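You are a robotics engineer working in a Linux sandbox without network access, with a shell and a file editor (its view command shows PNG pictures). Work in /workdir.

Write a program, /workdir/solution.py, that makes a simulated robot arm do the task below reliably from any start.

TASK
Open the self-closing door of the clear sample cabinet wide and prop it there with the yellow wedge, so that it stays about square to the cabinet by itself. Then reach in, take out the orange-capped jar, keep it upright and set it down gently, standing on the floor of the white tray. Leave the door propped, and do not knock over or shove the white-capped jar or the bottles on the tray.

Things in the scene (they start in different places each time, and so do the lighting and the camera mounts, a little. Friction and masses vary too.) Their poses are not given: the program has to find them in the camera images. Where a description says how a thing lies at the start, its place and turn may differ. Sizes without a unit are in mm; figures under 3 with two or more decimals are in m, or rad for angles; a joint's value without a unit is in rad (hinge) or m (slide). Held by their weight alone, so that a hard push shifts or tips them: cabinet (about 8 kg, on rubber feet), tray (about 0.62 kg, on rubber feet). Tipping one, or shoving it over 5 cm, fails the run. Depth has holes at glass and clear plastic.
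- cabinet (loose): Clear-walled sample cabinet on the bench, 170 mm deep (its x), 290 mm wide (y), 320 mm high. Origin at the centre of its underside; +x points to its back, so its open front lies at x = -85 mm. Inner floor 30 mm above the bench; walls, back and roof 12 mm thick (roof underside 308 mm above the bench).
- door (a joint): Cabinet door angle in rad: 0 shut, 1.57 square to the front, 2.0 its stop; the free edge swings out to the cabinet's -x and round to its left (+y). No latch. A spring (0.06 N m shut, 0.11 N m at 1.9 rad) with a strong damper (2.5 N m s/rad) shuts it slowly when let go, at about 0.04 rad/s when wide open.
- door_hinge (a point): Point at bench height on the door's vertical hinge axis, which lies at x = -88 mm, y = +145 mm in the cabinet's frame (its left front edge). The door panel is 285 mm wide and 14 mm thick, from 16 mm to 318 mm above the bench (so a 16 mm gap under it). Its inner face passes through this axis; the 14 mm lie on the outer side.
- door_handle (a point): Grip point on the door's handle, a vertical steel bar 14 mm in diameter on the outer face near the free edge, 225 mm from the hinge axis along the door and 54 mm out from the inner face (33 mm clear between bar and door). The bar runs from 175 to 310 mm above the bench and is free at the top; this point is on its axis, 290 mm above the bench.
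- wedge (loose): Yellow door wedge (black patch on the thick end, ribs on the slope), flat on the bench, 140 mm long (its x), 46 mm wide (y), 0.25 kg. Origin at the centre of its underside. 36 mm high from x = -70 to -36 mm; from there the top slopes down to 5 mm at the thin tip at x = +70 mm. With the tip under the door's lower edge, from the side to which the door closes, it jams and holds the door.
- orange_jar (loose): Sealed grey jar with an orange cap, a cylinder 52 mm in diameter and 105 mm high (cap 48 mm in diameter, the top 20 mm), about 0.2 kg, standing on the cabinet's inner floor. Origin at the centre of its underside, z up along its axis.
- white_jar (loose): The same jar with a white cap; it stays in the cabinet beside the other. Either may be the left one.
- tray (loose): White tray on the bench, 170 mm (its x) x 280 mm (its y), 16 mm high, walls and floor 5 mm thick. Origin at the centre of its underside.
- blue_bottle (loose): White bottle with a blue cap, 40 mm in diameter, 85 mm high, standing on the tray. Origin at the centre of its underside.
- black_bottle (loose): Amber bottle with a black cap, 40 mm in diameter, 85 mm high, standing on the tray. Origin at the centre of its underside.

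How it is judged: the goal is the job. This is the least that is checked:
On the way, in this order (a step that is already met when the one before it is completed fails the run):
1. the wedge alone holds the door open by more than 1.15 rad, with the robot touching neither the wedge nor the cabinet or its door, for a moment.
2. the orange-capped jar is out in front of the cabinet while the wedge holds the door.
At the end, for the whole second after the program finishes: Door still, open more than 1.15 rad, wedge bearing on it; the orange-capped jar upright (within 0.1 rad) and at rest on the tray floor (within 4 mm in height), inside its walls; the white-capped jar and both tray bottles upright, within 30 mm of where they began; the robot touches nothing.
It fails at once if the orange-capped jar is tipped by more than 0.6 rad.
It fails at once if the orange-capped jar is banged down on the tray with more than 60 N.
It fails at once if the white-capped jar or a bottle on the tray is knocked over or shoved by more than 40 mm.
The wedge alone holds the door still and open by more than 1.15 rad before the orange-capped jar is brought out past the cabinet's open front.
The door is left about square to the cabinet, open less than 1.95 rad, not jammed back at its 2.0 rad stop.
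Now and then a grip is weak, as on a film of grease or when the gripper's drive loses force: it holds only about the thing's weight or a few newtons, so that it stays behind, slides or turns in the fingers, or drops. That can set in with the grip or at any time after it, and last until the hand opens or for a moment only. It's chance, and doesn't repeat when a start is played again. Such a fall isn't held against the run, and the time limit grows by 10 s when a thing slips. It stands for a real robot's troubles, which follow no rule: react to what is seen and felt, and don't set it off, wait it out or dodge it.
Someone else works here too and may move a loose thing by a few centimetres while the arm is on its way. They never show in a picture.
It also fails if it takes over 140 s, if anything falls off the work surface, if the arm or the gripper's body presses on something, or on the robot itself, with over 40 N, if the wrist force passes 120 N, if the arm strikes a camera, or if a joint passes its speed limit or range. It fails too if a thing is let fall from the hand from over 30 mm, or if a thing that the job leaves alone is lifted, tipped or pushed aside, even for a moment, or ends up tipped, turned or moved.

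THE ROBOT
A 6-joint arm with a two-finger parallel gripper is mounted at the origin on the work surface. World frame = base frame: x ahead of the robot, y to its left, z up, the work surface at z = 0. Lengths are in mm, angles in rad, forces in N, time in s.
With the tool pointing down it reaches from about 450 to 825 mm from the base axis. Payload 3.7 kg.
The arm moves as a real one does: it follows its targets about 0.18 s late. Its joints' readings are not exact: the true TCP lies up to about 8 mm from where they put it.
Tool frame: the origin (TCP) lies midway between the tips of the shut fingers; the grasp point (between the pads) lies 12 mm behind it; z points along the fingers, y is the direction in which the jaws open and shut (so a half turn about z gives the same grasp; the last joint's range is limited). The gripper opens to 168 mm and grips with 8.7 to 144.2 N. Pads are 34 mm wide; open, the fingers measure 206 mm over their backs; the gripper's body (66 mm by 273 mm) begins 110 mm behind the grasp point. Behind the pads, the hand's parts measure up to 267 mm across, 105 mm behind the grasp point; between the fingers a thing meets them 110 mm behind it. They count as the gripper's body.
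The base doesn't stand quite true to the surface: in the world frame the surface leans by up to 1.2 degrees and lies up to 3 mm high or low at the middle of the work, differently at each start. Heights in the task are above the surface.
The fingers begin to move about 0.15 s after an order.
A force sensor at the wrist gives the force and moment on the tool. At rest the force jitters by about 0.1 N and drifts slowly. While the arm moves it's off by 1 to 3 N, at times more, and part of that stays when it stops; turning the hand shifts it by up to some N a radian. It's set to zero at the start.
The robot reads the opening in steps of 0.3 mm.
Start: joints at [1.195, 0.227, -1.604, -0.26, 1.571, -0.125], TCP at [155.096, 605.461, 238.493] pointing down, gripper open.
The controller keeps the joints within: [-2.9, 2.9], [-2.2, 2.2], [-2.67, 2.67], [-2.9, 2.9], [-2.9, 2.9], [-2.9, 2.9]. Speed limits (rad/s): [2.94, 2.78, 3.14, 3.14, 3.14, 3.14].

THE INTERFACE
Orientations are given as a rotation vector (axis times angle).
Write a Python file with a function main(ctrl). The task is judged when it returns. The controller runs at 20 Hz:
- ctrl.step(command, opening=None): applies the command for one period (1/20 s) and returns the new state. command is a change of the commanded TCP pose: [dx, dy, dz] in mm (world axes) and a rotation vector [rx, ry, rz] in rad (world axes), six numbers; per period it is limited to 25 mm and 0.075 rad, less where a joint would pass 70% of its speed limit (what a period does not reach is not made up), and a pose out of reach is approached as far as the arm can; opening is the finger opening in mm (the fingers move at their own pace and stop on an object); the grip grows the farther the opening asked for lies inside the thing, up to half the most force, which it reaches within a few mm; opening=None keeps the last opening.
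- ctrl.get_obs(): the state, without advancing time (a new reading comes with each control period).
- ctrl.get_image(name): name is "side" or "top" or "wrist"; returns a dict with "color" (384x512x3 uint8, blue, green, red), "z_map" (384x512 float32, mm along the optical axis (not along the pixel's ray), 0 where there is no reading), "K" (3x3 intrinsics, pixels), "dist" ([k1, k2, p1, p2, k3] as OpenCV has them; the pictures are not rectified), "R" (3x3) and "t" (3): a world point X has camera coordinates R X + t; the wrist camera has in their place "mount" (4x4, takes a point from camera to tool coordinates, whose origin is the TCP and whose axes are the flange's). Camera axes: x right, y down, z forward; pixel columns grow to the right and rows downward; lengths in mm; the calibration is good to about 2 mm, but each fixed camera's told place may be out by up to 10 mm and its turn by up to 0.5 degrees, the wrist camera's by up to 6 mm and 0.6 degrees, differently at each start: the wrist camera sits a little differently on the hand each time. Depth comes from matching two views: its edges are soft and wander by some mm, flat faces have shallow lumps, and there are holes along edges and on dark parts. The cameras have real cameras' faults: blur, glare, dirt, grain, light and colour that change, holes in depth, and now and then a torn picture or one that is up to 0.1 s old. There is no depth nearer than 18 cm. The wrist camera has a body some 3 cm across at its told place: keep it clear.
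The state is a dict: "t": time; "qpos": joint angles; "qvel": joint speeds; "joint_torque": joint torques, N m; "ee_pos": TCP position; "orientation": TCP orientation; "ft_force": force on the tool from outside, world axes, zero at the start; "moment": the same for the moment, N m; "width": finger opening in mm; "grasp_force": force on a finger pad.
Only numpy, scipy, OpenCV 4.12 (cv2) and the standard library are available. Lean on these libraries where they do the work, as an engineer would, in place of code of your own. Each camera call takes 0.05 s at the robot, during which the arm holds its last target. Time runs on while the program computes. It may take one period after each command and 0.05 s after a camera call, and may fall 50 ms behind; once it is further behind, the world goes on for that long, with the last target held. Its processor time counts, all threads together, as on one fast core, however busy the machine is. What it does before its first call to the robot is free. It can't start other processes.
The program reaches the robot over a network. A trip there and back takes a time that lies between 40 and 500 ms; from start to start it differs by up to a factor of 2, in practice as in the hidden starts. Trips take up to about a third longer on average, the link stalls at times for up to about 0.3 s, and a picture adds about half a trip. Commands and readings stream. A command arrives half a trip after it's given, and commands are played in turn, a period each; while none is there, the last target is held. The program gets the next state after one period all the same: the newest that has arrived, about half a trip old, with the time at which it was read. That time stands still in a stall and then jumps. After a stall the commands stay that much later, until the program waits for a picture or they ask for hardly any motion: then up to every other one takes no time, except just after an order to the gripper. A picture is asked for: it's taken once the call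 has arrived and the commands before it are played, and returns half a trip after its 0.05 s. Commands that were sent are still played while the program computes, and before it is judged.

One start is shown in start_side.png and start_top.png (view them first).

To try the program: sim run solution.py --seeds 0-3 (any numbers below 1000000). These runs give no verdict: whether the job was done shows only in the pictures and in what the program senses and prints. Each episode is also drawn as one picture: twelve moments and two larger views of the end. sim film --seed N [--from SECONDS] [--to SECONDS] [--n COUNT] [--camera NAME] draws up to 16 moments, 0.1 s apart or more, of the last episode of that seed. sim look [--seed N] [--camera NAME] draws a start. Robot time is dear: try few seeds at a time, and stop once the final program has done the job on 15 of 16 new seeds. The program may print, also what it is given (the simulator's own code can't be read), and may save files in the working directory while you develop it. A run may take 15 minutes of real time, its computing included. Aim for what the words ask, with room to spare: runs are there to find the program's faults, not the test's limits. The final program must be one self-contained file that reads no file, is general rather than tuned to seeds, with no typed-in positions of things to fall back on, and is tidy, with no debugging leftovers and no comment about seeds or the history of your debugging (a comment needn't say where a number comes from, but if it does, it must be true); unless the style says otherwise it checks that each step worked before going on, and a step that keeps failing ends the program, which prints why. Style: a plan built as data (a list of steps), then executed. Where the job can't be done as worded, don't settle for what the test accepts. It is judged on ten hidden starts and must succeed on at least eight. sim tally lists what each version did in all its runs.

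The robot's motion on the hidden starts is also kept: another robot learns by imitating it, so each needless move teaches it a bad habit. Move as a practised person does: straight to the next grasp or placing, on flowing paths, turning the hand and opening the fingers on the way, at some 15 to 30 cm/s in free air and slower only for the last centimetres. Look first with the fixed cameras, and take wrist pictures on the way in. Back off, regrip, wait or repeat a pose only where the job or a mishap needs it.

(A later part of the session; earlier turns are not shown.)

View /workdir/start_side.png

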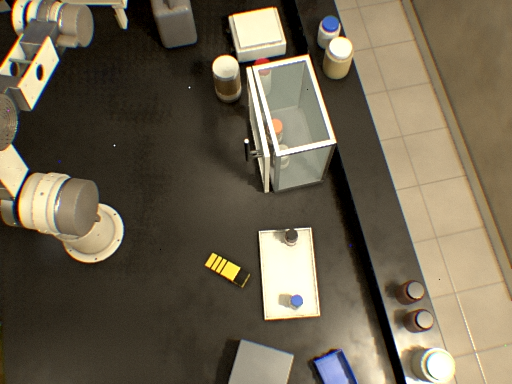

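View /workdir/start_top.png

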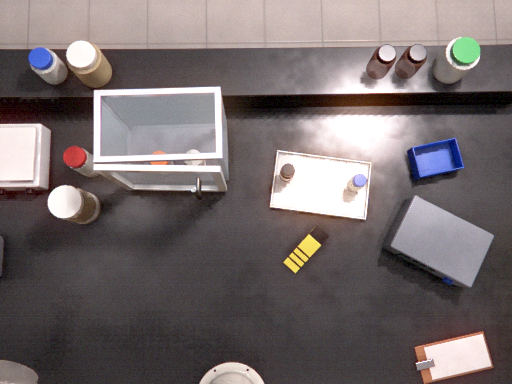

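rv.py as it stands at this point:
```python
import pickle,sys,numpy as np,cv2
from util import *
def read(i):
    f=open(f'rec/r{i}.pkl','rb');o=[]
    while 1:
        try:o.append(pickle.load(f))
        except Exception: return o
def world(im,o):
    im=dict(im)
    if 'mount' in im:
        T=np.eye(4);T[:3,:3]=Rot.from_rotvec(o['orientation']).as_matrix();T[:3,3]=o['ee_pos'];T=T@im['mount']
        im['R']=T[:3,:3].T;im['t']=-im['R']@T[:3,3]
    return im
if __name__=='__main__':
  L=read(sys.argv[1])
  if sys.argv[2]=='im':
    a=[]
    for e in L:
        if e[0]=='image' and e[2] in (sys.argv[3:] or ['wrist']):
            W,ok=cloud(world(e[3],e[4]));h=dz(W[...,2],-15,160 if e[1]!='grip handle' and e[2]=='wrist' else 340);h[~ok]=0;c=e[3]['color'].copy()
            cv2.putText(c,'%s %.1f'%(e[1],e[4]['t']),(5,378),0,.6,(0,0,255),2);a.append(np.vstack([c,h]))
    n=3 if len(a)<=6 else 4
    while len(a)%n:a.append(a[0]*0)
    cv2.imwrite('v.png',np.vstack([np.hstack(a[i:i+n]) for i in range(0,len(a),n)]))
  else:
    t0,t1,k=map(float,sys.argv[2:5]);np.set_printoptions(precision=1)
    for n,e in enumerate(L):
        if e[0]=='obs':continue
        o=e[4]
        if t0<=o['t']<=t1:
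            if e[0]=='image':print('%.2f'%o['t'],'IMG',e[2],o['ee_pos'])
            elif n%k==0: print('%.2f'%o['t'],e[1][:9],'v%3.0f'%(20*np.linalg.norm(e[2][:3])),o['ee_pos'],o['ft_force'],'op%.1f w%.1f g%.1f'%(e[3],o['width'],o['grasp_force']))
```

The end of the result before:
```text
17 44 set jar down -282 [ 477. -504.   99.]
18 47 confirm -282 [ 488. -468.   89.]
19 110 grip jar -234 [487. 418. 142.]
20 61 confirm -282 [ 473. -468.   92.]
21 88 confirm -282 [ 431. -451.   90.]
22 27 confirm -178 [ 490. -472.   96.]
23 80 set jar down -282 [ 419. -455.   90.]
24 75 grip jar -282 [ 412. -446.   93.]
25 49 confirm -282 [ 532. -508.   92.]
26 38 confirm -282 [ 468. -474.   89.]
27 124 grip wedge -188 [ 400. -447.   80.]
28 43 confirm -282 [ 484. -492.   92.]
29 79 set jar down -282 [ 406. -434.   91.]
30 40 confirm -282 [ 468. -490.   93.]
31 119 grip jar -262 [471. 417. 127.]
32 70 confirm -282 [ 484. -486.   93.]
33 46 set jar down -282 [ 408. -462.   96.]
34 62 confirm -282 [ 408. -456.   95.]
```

```bash
cd /workdir && sim run solution.py --seeds 504-509
```

```text
seed 504: ran (38.02 s, 1.36 s of it while the program computed)
  peaks (forces smoothed over 0.04 s; joint_speed as a share of its limit): {'wrist_N': 18.79, 'joint_speed': 0.55}
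  printed:
    Done after 36.6 s.
seed 505: ran (38.73 s, 1.39 s of it while the program computed)
  peaks (forces smoothed over 0.04 s; joint_speed as a share of its limit): {'wrist_N': 30.63, 'joint_speed': 0.44}
  printed:
    Done after 37.2 s.
seed 506: ran (39.1 s, 1.26 s of it while the program computed)
  peaks (forces smoothed over 0.04 s; joint_speed as a share of its limit): {'wrist_N': 21.7, 'joint_speed': 0.48}; upsets: ['wedge was moved 34 mm at 14.0 s']
  printed:
    Done after 37.6 s.
seed 507: ran (38.02 s, 1.34 s of it while the program computed)
  peaks (forces smoothed over 0.04 s; joint_speed as a share of its limit): {'wrist_N': 30.61, 'joint_speed': 0.54}
  printed:
    Done after 36.5 s.
seed 508: ran (45.65 s, 1.42 s of it while the program computed)
  peaks (forces smoothed over 0.04 s; joint_speed as a share of its limit): {'wrist_N': 28.01, 'joint_speed': 0.54}; upsets: ['wedge was moved 34 mm at 14.5 s']
  printed:
    Done after 44.2 s.
seed 509: ran (36.26 s, 0.9 s of it while the program computed)
  peaks (forces smoothed over 0.04 s; joint_speed as a share of its limit): {'wrist_N': 28.05, 'joint_speed': 0.53}
  printed:
    Done after 34.8 s.
seed 504 drawn, picture: /workdir/pics/film_141_504.png
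seed 505 drawn, picture: /workdir/pics/film_141_505.png
seed 506 drawn, picture: /workdir/pics/film_141_506.png
seed 507 drawn, picture: /workdir/pics/film_141_507.png
seed 508 drawn, picture: /workdir/pics/film_141_508.png
seed 509 drawn, picture: /workdir/pics/film_141_509.png
6 run
```

```bash
cd /workdir && sim run solution.py --seeds 510-515; python3 - <<'E'
import cv2,glob,numpy as np
for name,rng in(('v0.png',range(500,508)),('v.png',range(508,516))):
    a=[]
    for s in rng:
        im=cv2.imread(sorted(glob.glob(f'/workdir/pics/film_*_{s}.png'))[-1])[675:];im=cv2.resize(im,None,fx=.8,fy=.8);cv2.putText(im,str(s),(150,30),0,1,(0,0,255),2);a.append(im)
    cv2.imwrite('/workdir/'+name,np.vstack([np.hstack(a[i:i+2]) for i in range(0,8,2)]))
E
```

View /workdir/v0.png

View /workdir/v.png

```text
seed 510: ran (38.77 s, 1.3 s of it while the program computed)
  peaks (forces smoothed over 0.04 s; joint_speed as a share of its limit): {'wrist_N': 17.35, 'joint_speed': 0.48}
  printed:
    Done after 37.3 s.
seed 511: ran (39.77 s, 1.14 s of it while the program computed)
  peaks (forces smoothed over 0.04 s; joint_speed as a share of its limit): {'wrist_N': 25.95, 'joint_speed': 0.49}
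  printed:
    Done after 38.3 s.
seed 512: ran (45.9 s, 1.48 s of it while the program computed)
  peaks (forces smoothed over 0.04 s; joint_speed as a share of its limit): {'wrist_N': 16.48, 'joint_speed': 0.54}
  printed:
    Done after 44.4 s.
seed 513: ran (39.5 s, 1.36 s of it while the program computed)
  peaks (forces smoothed over 0.04 s; joint_speed as a share of its limit): {'wrist_N': 23.68, 'joint_speed': 0.47}; upsets: ['wedge was moved 31 mm at 14.4 s']
  printed:
    Done after 38.0 s.
seed 514: ran (43.9 s, 1.52 s of it while the program computed)
  peaks (forces smoothed over 0.04 s; joint_speed as a share of its limit): {'wrist_N': 17.52, 'joint_speed': 0.48}
  printed:
    16.7 s, carry wedge: the grip on the wedge gave way
    Done after 42.5 s.
seed 515: ran (43.37 s, 1.72 s of it while the program computed)
  peaks (forces smoothed over 0.04 s; joint_speed as a share of its limit): {'wrist_N': 18.8, 'joint_speed': 0.47}
  printed:
    Done after 41.9 s.
seed 510 drawn, picture: /workdir/pics/film_147_510.png
seed 511 drawn, picture: /workdir/pics/film_147_511.png
seed 512 drawn, picture: /workdir/pics/film_147_512.png
seed 513 drawn, picture: /workdir/pics/film_147_513.png
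seed 514 drawn, picture: /workdir/pics/film_147_514.png
seed 515 drawn, picture: /workdir/pics/film_147_515.png
6 run
```

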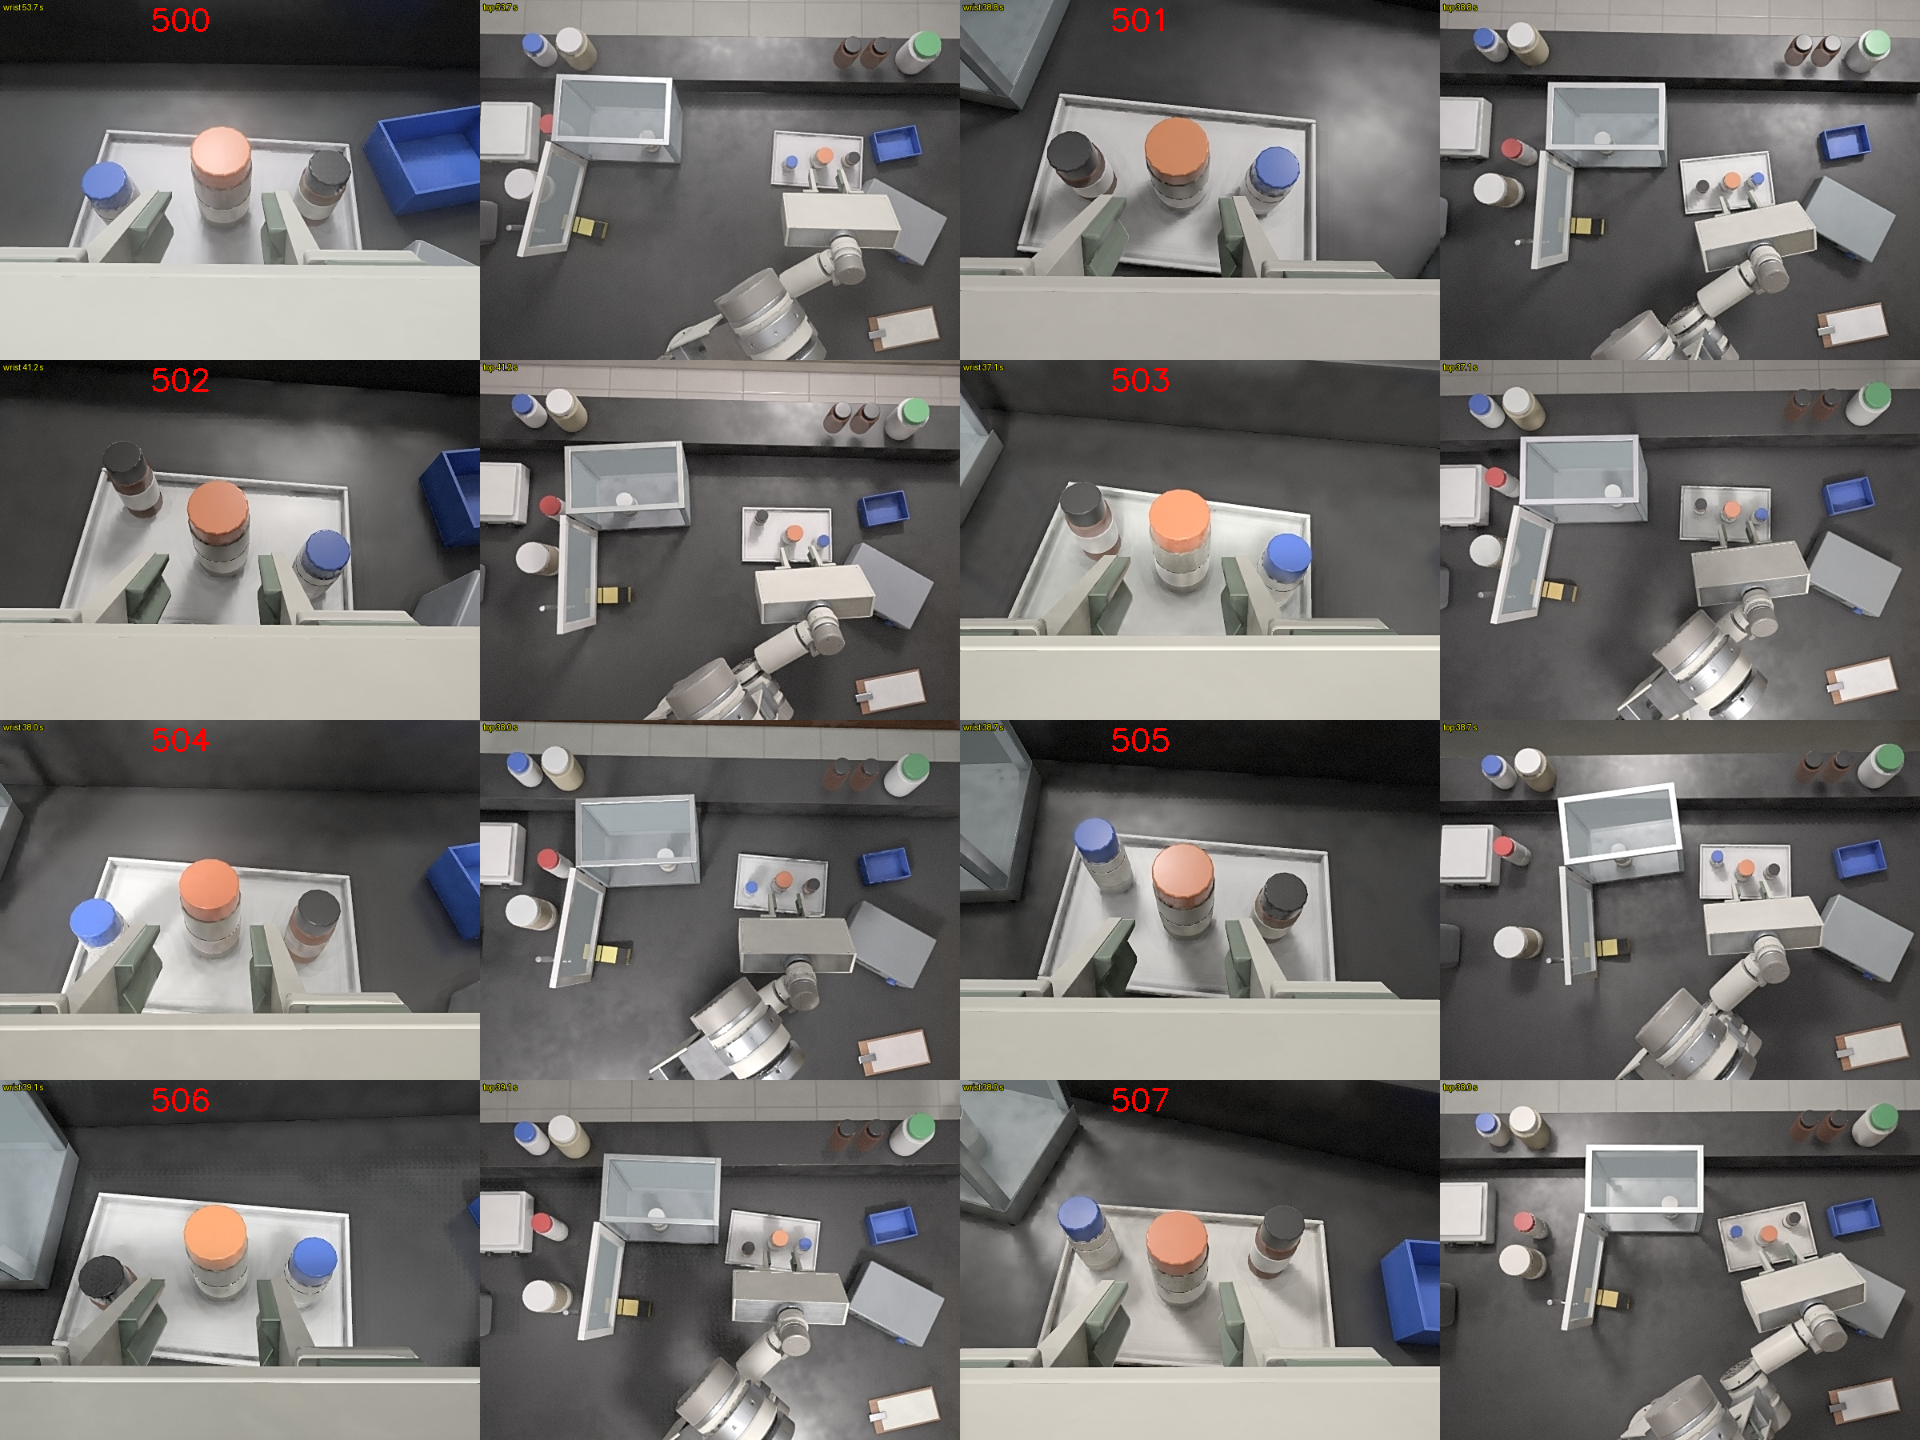

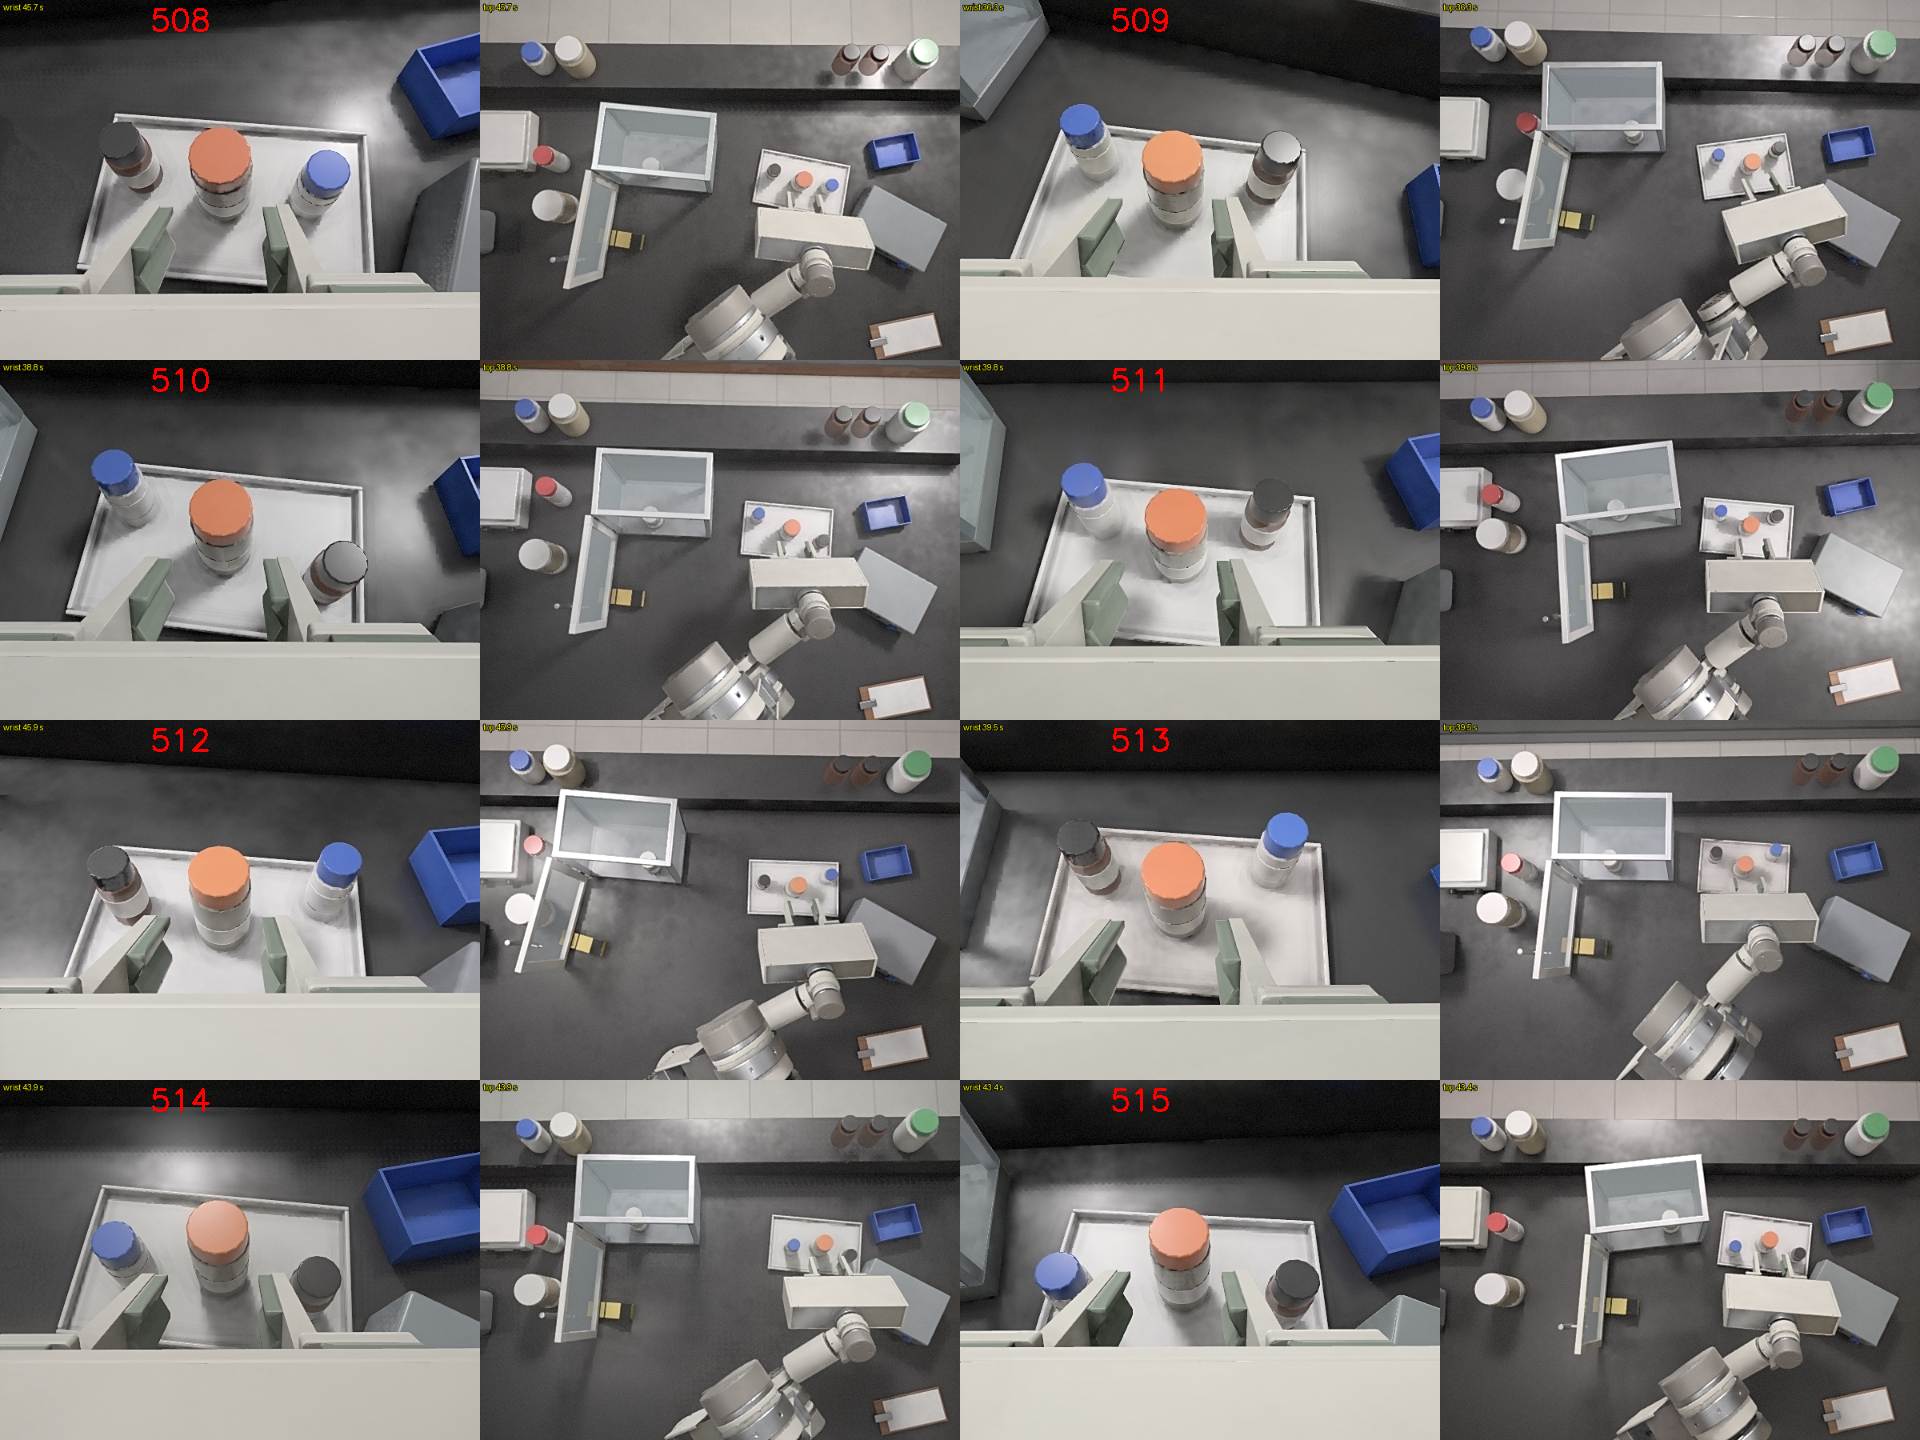

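```bash
cd /workdir && python3 - <<'E'
import subprocess,cv2,glob,numpy as np
rows=[]
for s in (500,509,512,503):
    p=subprocess.run(['sim','look','--seed',str(s),'--camera','top'],capture_output=True,text=True).stdout.split()[-1]
    b=cv2.imread(sorted(glob.glob(f'pics/film_*_{s}.png'))[-1])[675:,600:];a=cv2.resize(cv2.imread(p),(600,450))
    rows.append(np.hstack([a,b,cv2.absdiff(a,b)*2]))
cv2.imwrite('v.png',np.vstack(rows))
E
sim tally | tail -45; md5sum solution.py; grep -n -i -E "seed|debug|open\(|print\(" solution.py
```

View /workdir/v.png

```text
versions 1-13: 37 runs
version 14, dev.py: 1 runs, on seeds 202; peak wrist force 15 N, highest fall 0 mm, largest shift of a thing to be left alone 0 mm
version 15, dev.py: 1 runs, on seeds 203; peak wrist force 15 N, highest fall 0 mm, largest shift of a thing to be left alone 0 mm
version 16, dev.py: 1 runs, on seeds 204; peak wrist force 18 N, highest fall 0 mm, largest shift of a thing to be left alone 0 mm
version 17, dev.py: 1 runs, on seeds 205; peak wrist force 26 N, highest fall 11 mm, largest shift of a thing to be left alone 3 mm
version 18, dev.py: 1 runs, on seeds 206; peak wrist force 28 N, highest fall 0 mm, largest shift of a thing to be left alone 1 mm
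version 19, dev.py: 1 runs, on seeds 205; peak wrist force 26 N, highest fall 0 mm, largest shift of a thing to be left alone 1 mm
version 20, dev.py: 1 runs, on seeds 207; peak wrist force 25 N, highest fall 0 mm, largest shift of a thing to be left alone 0 mm
version 21, sv.py: 80 runs, on seeds 300-379; peak wrist force 0 N, highest fall 0 mm, largest shift of a thing to be left alone 0 mm
version 22, dev.py: 4 runs, on seeds 207,333,339,342; peak wrist force 30 N, highest fall 0 mm, largest shift of a thing to be left alone 0 mm
version 23, dev.py: 1 runs, on seeds 208; peak wrist force 31 N, highest fall 0 mm, largest shift of a thing to be left alone 0 mm
version 24, dev.py: 2 runs, on seeds 207,377; peak wrist force 37 N, highest fall 0 mm, largest shift of a thing to be left alone 39 mm
version 25, solution.py as it stands: 16 runs, on seeds 500-515; peak wrist force 32 N, highest fall 1 mm, largest shift of a thing to be left alone 1 mm
72efefc5786041eb8312e2d1f5cd0cc4  solution.py
1336:            print(f"{job.robot.time:.1f} s, {step.name}: {failure}")
1339:                print(f"Giving up: '{step.name}' failed {ATTEMPTS} times.")
1346:                print(f"{job.robot.time:.1f} s, recovering: {mishap}")
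1348:    print(f"Done after {job.robot.time:.1f} s.")
```

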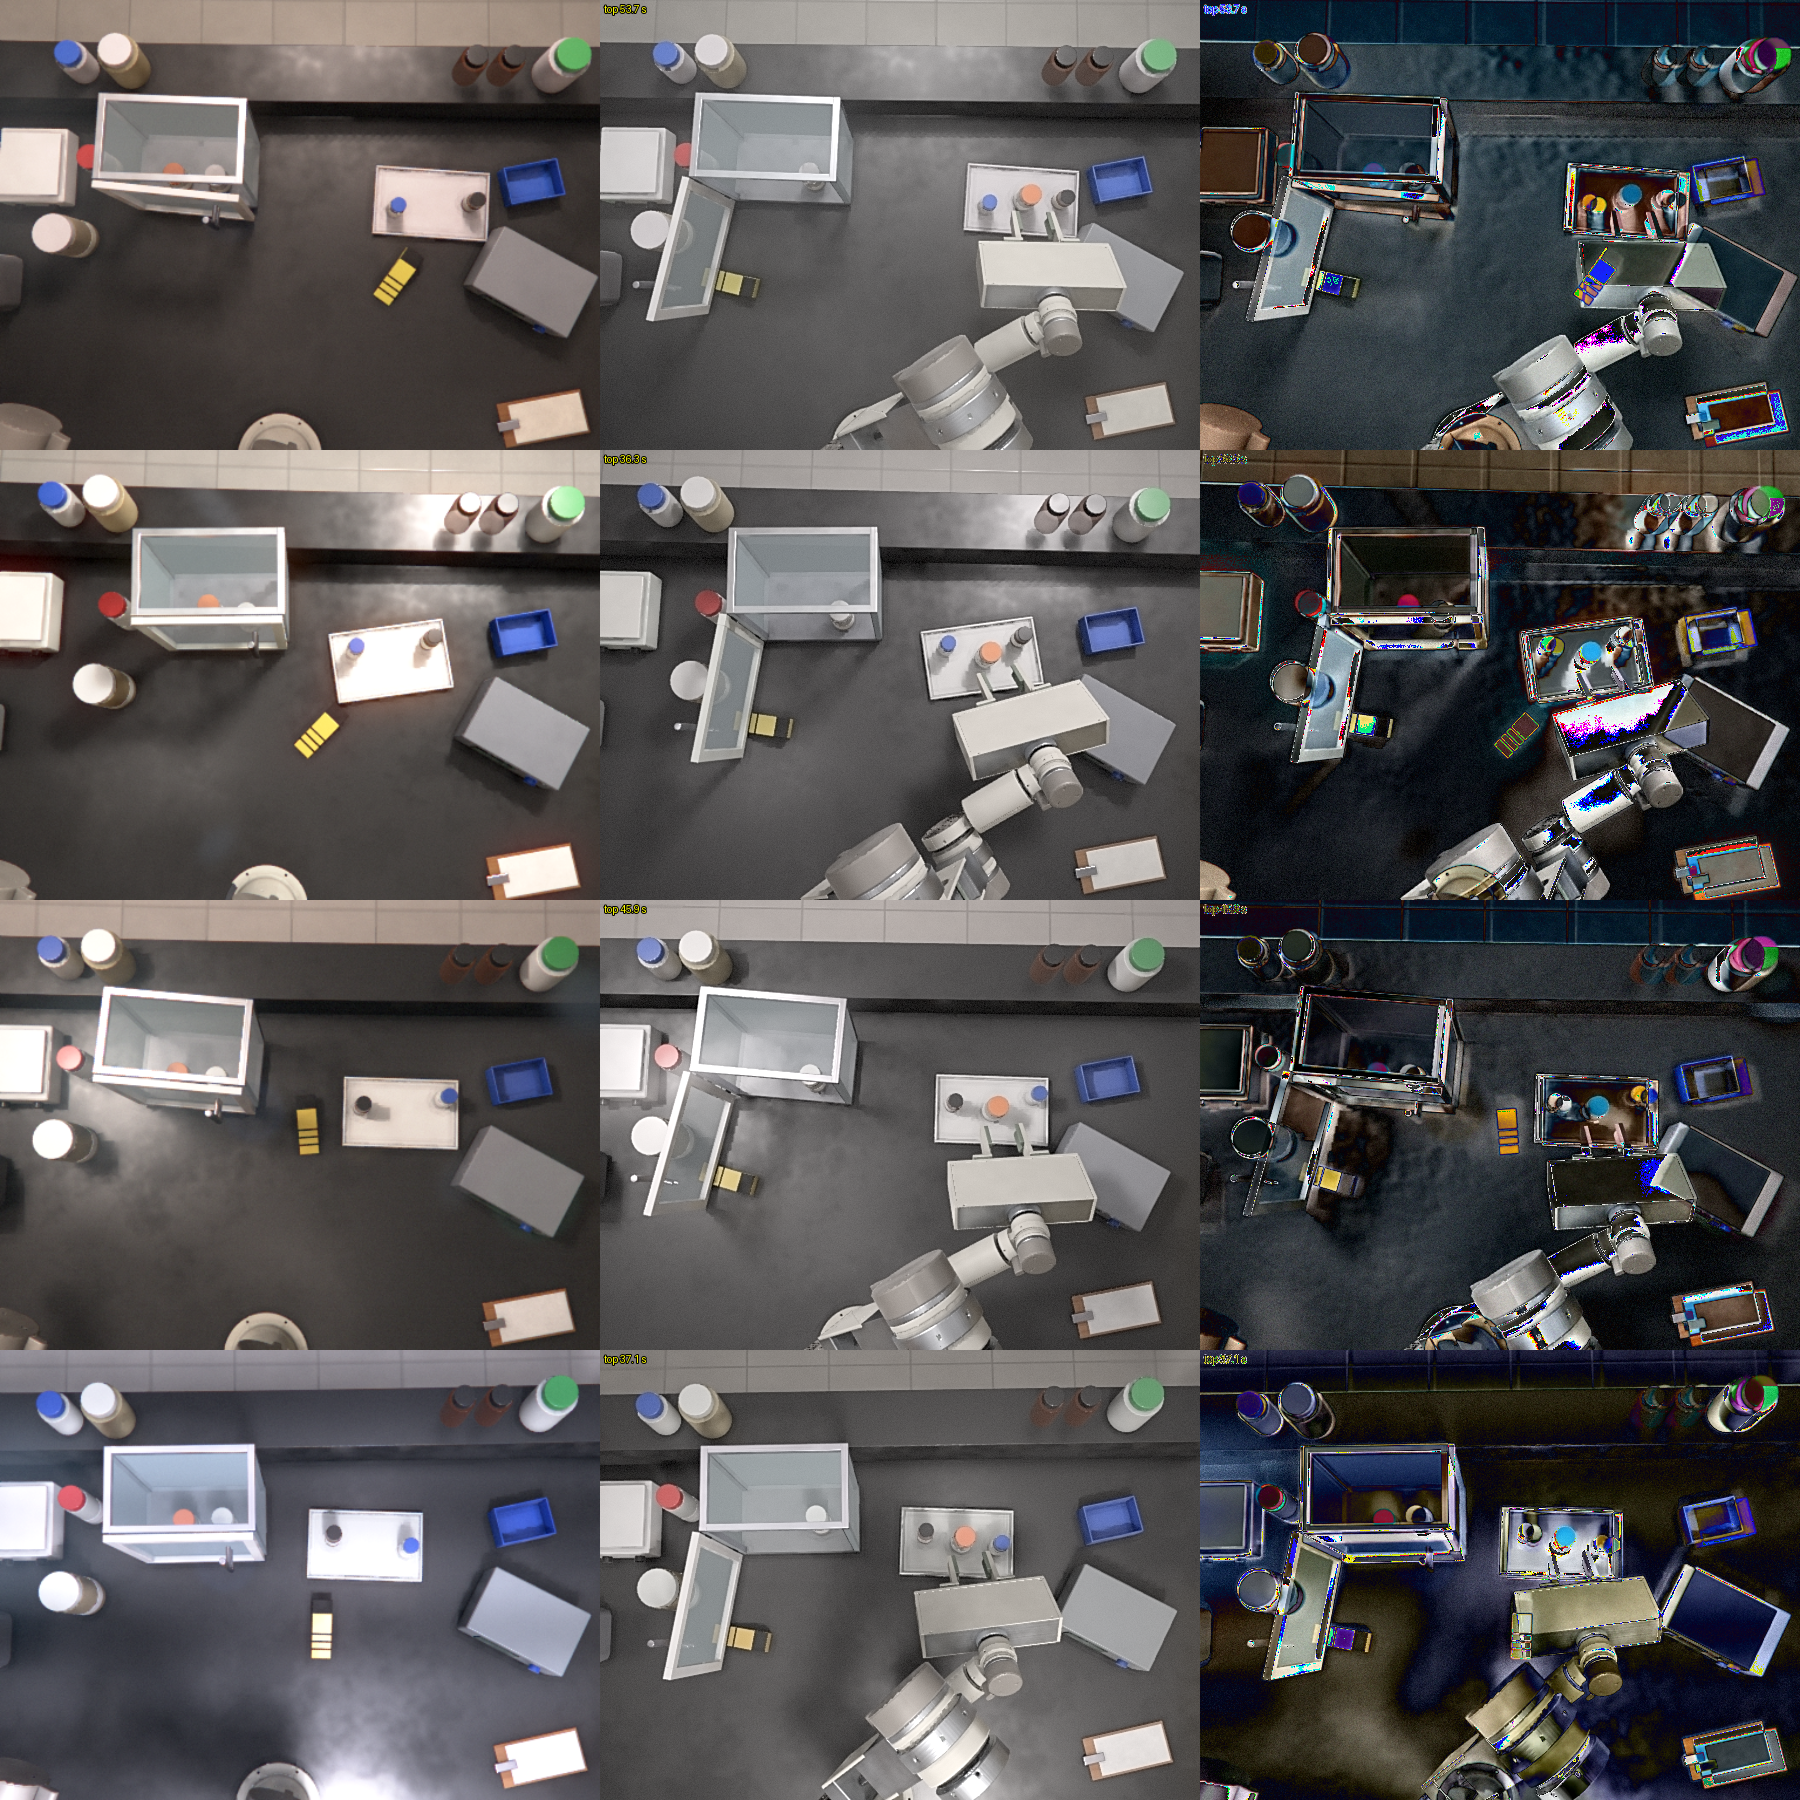

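```bash
cd /workdir && ls -t pics/film_*_207.png pics/film_*_377.png; python3 - <<'E'
from rv import *
rows=[]
for i in(34,33):
    T=[e for e in read(i) if e[0]=='image' and e[2]=='top'];print([(e[1],round(e[4]['t'],1)) for e in T])
    a=[cv2.resize(e[3]['color'],None,fx=1.2,fy=1.2) for e in (T[0],T[-2],T[-1])];rows.append(np.hstack(a))
cv2.imwrite('v.png',np.vstack(rows))
E
python3 rv.py 34 im; cp v.png v0.png;  python3 - <<'E'
import os;os.chdir('/workdir')
import sys;sys.path.insert(0,'.')
from rv import *
rows=[]
for i in(34,33):
    T=[e for e in read(i) if e[0]=='image' and e[2]=='top']
    rows.append(np.hstack([cv2.resize(e[3]['color'],None,fx=1.2,fy=1.2) for e in (T[0],T[-2],T[-1])]))
cv2.imwrite('v.png',np.vstack(rows))
E
```

View /workdir/v.png

```text
pics/film_131_377.png
pics/film_131_207.png
pics/film_128_207.png
pics/film_44_207.png
[('survey', 0.5), ('swing door', 10.5), ('grip wedge', 16.8), ('grip jar', 28.4), ('grip jar', 31.1), ('confirm', 43.2)]
[('survey', 0.4), ('swing door', 10.1), ('grip wedge', 20.5), ('grip jar', 28.7), ('grip jar', 31.3), ('confirm', 41.0)]
```

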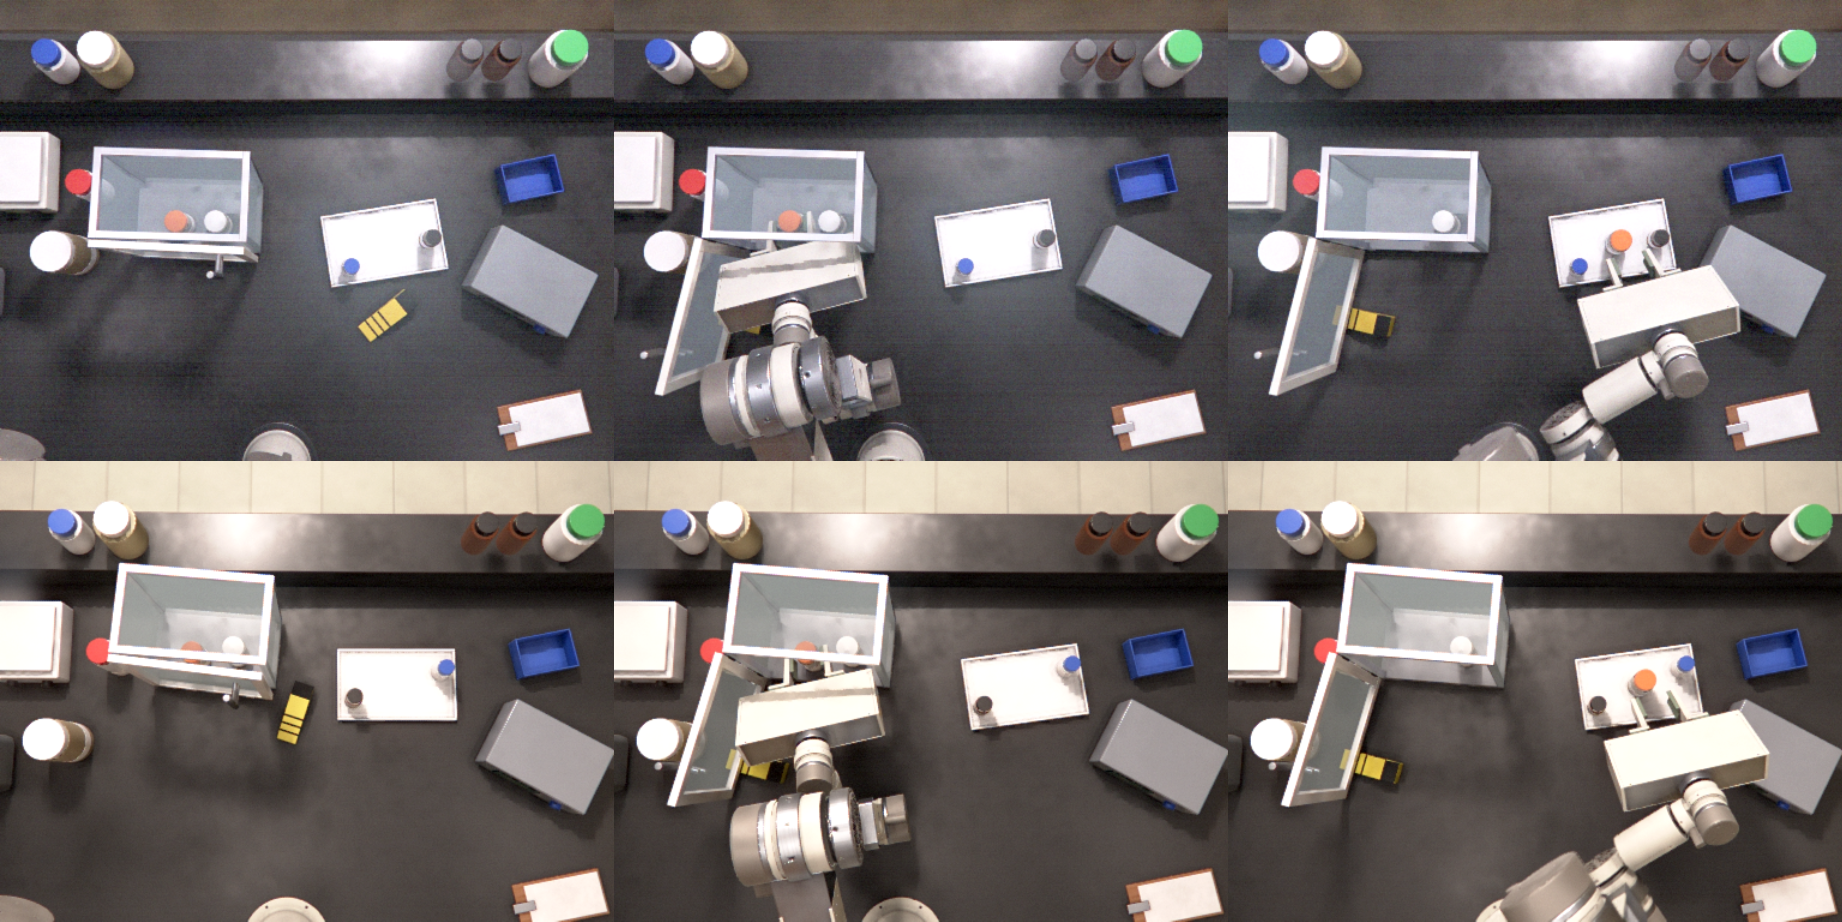

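```bash
cd /workdir && sim run solution.py --seeds 377,357; sim tally | tail -1
```

```text
seed 377: ran (48.05 s, 1.27 s of it while the program computed)
  peaks (forces smoothed over 0.04 s; joint_speed as a share of its limit): {'wrist_N': 18.66, 'joint_speed': 0.55}; upsets: ['wedge was moved 21 mm at 12.9 s']
  printed:
    21.5 s, carry wedge: the grip on the wedge gave way
    Done after 46.6 s.
seed 357: ran (44.25 s, 1.22 s of it while the program computed)
  peaks (forces smoothed over 0.04 s; joint_speed as a share of its limit): {'wrist_N': 22.26, 'joint_speed': 0.51}; upsets: ['wedge was moved 18 mm at 13.5 s']
  printed:
    Done after 42.8 s.
seed 357 drawn, picture: /workdir/pics/film_149_357.png
seed 377 drawn, picture: /workdir/pics/film_149_377.png
2 run
version 25, solution.py as it stands: 18 runs, on seeds 357,377,500-515; peak wrist force 32 N, highest fall 1 mm, largest shift of a thing to be left alone 1 mm
```

```bash
cd /workdir && python3 -c "
import cv2,numpy as np
cv2.imwrite('v.png',np.hstack([cv2.imread(f'pics/film_149_{s}.png') for s in (377,357)]))"; md5sum solution.py
```

View /workdir/v.png

```text
72efefc5786041eb8312e2d1f5cd0cc4  solution.py
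```

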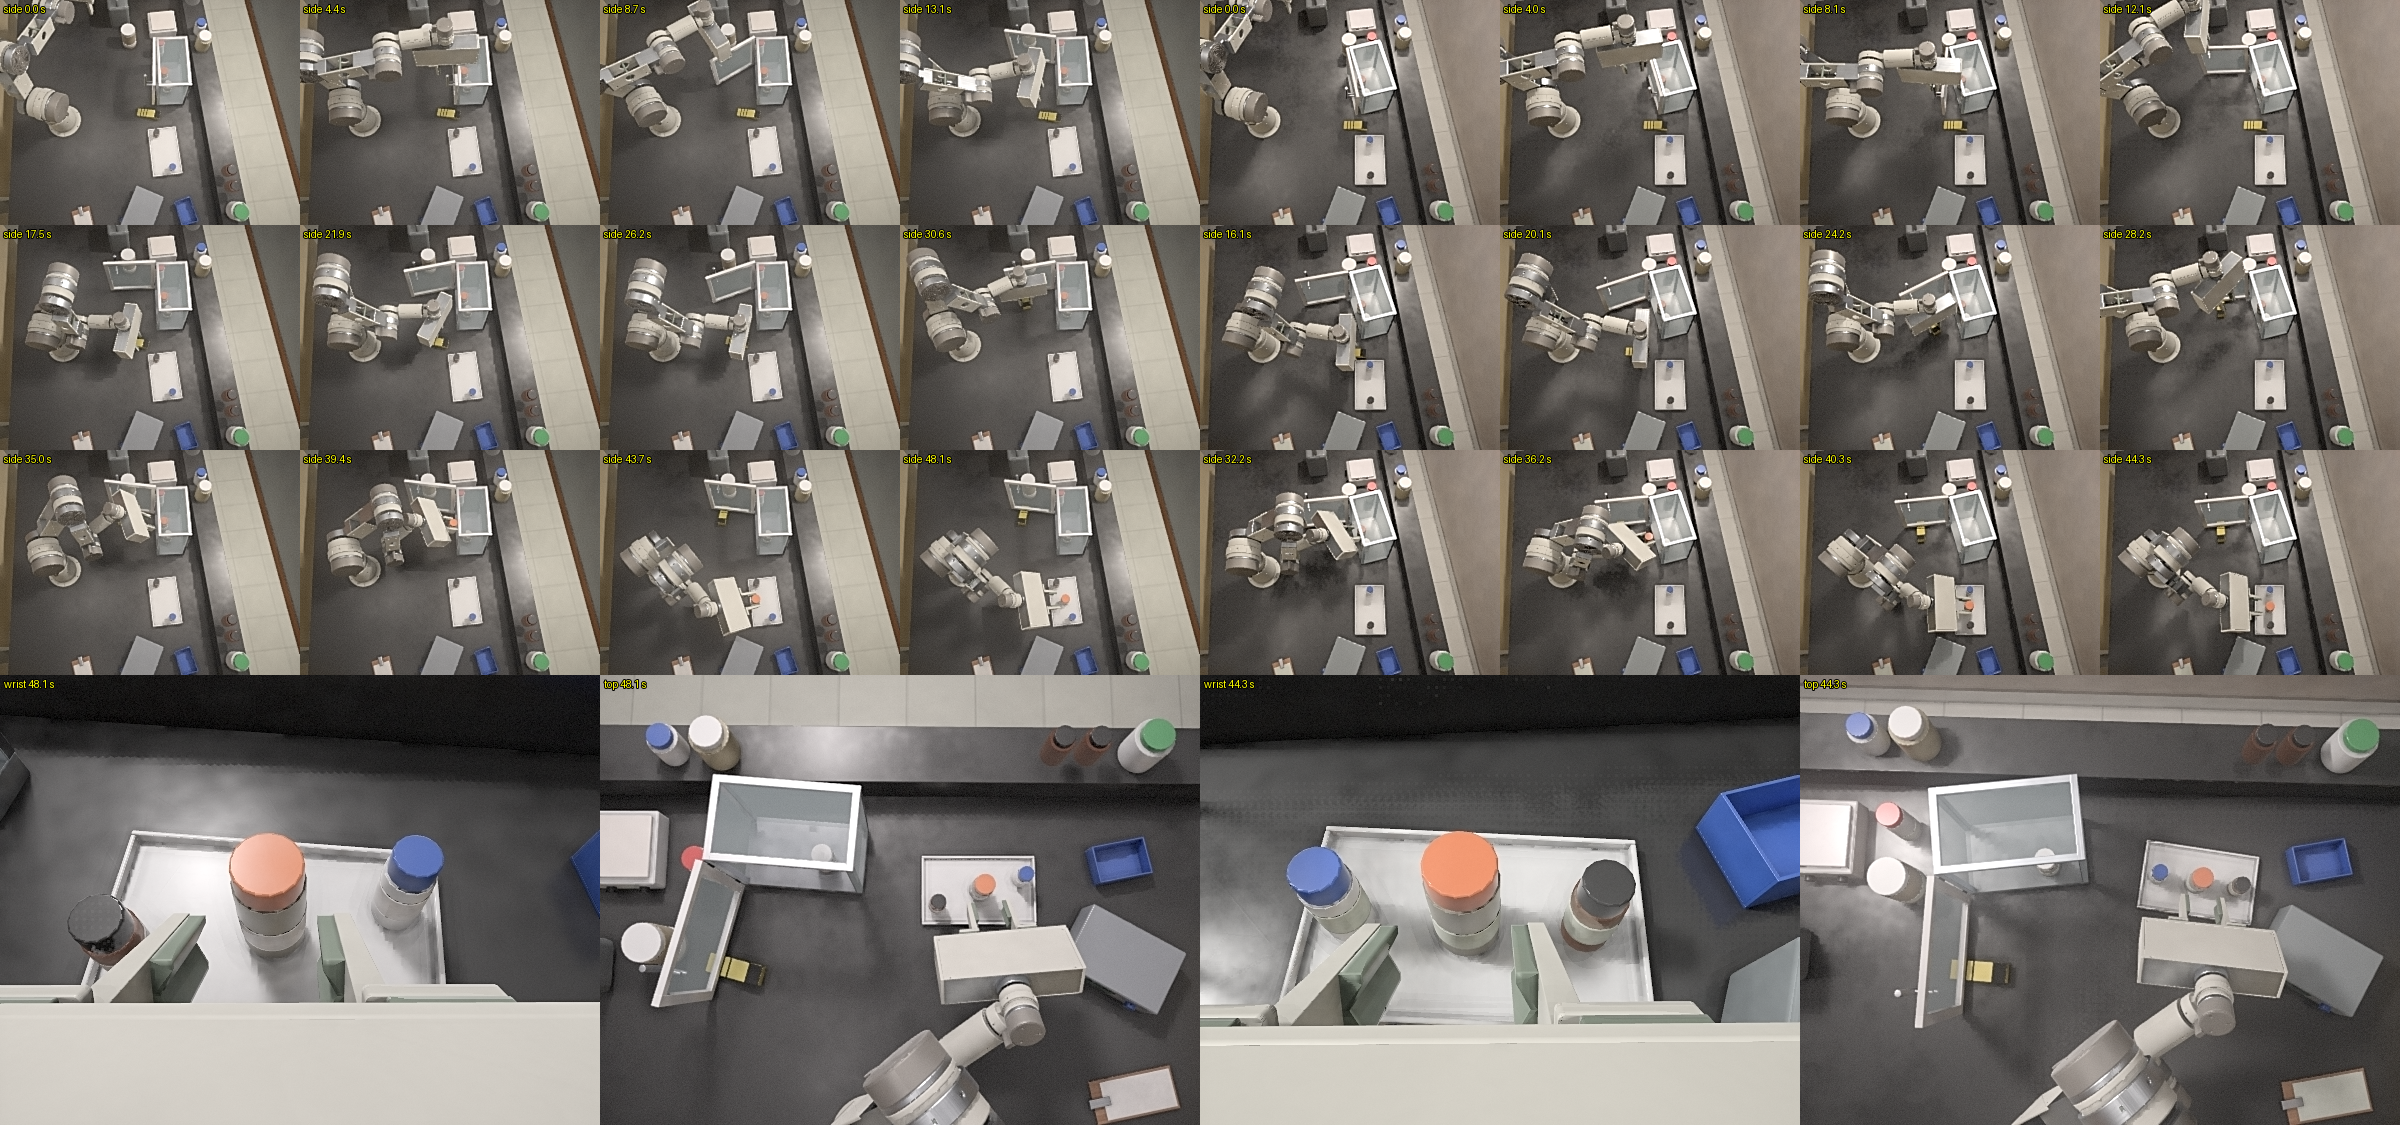

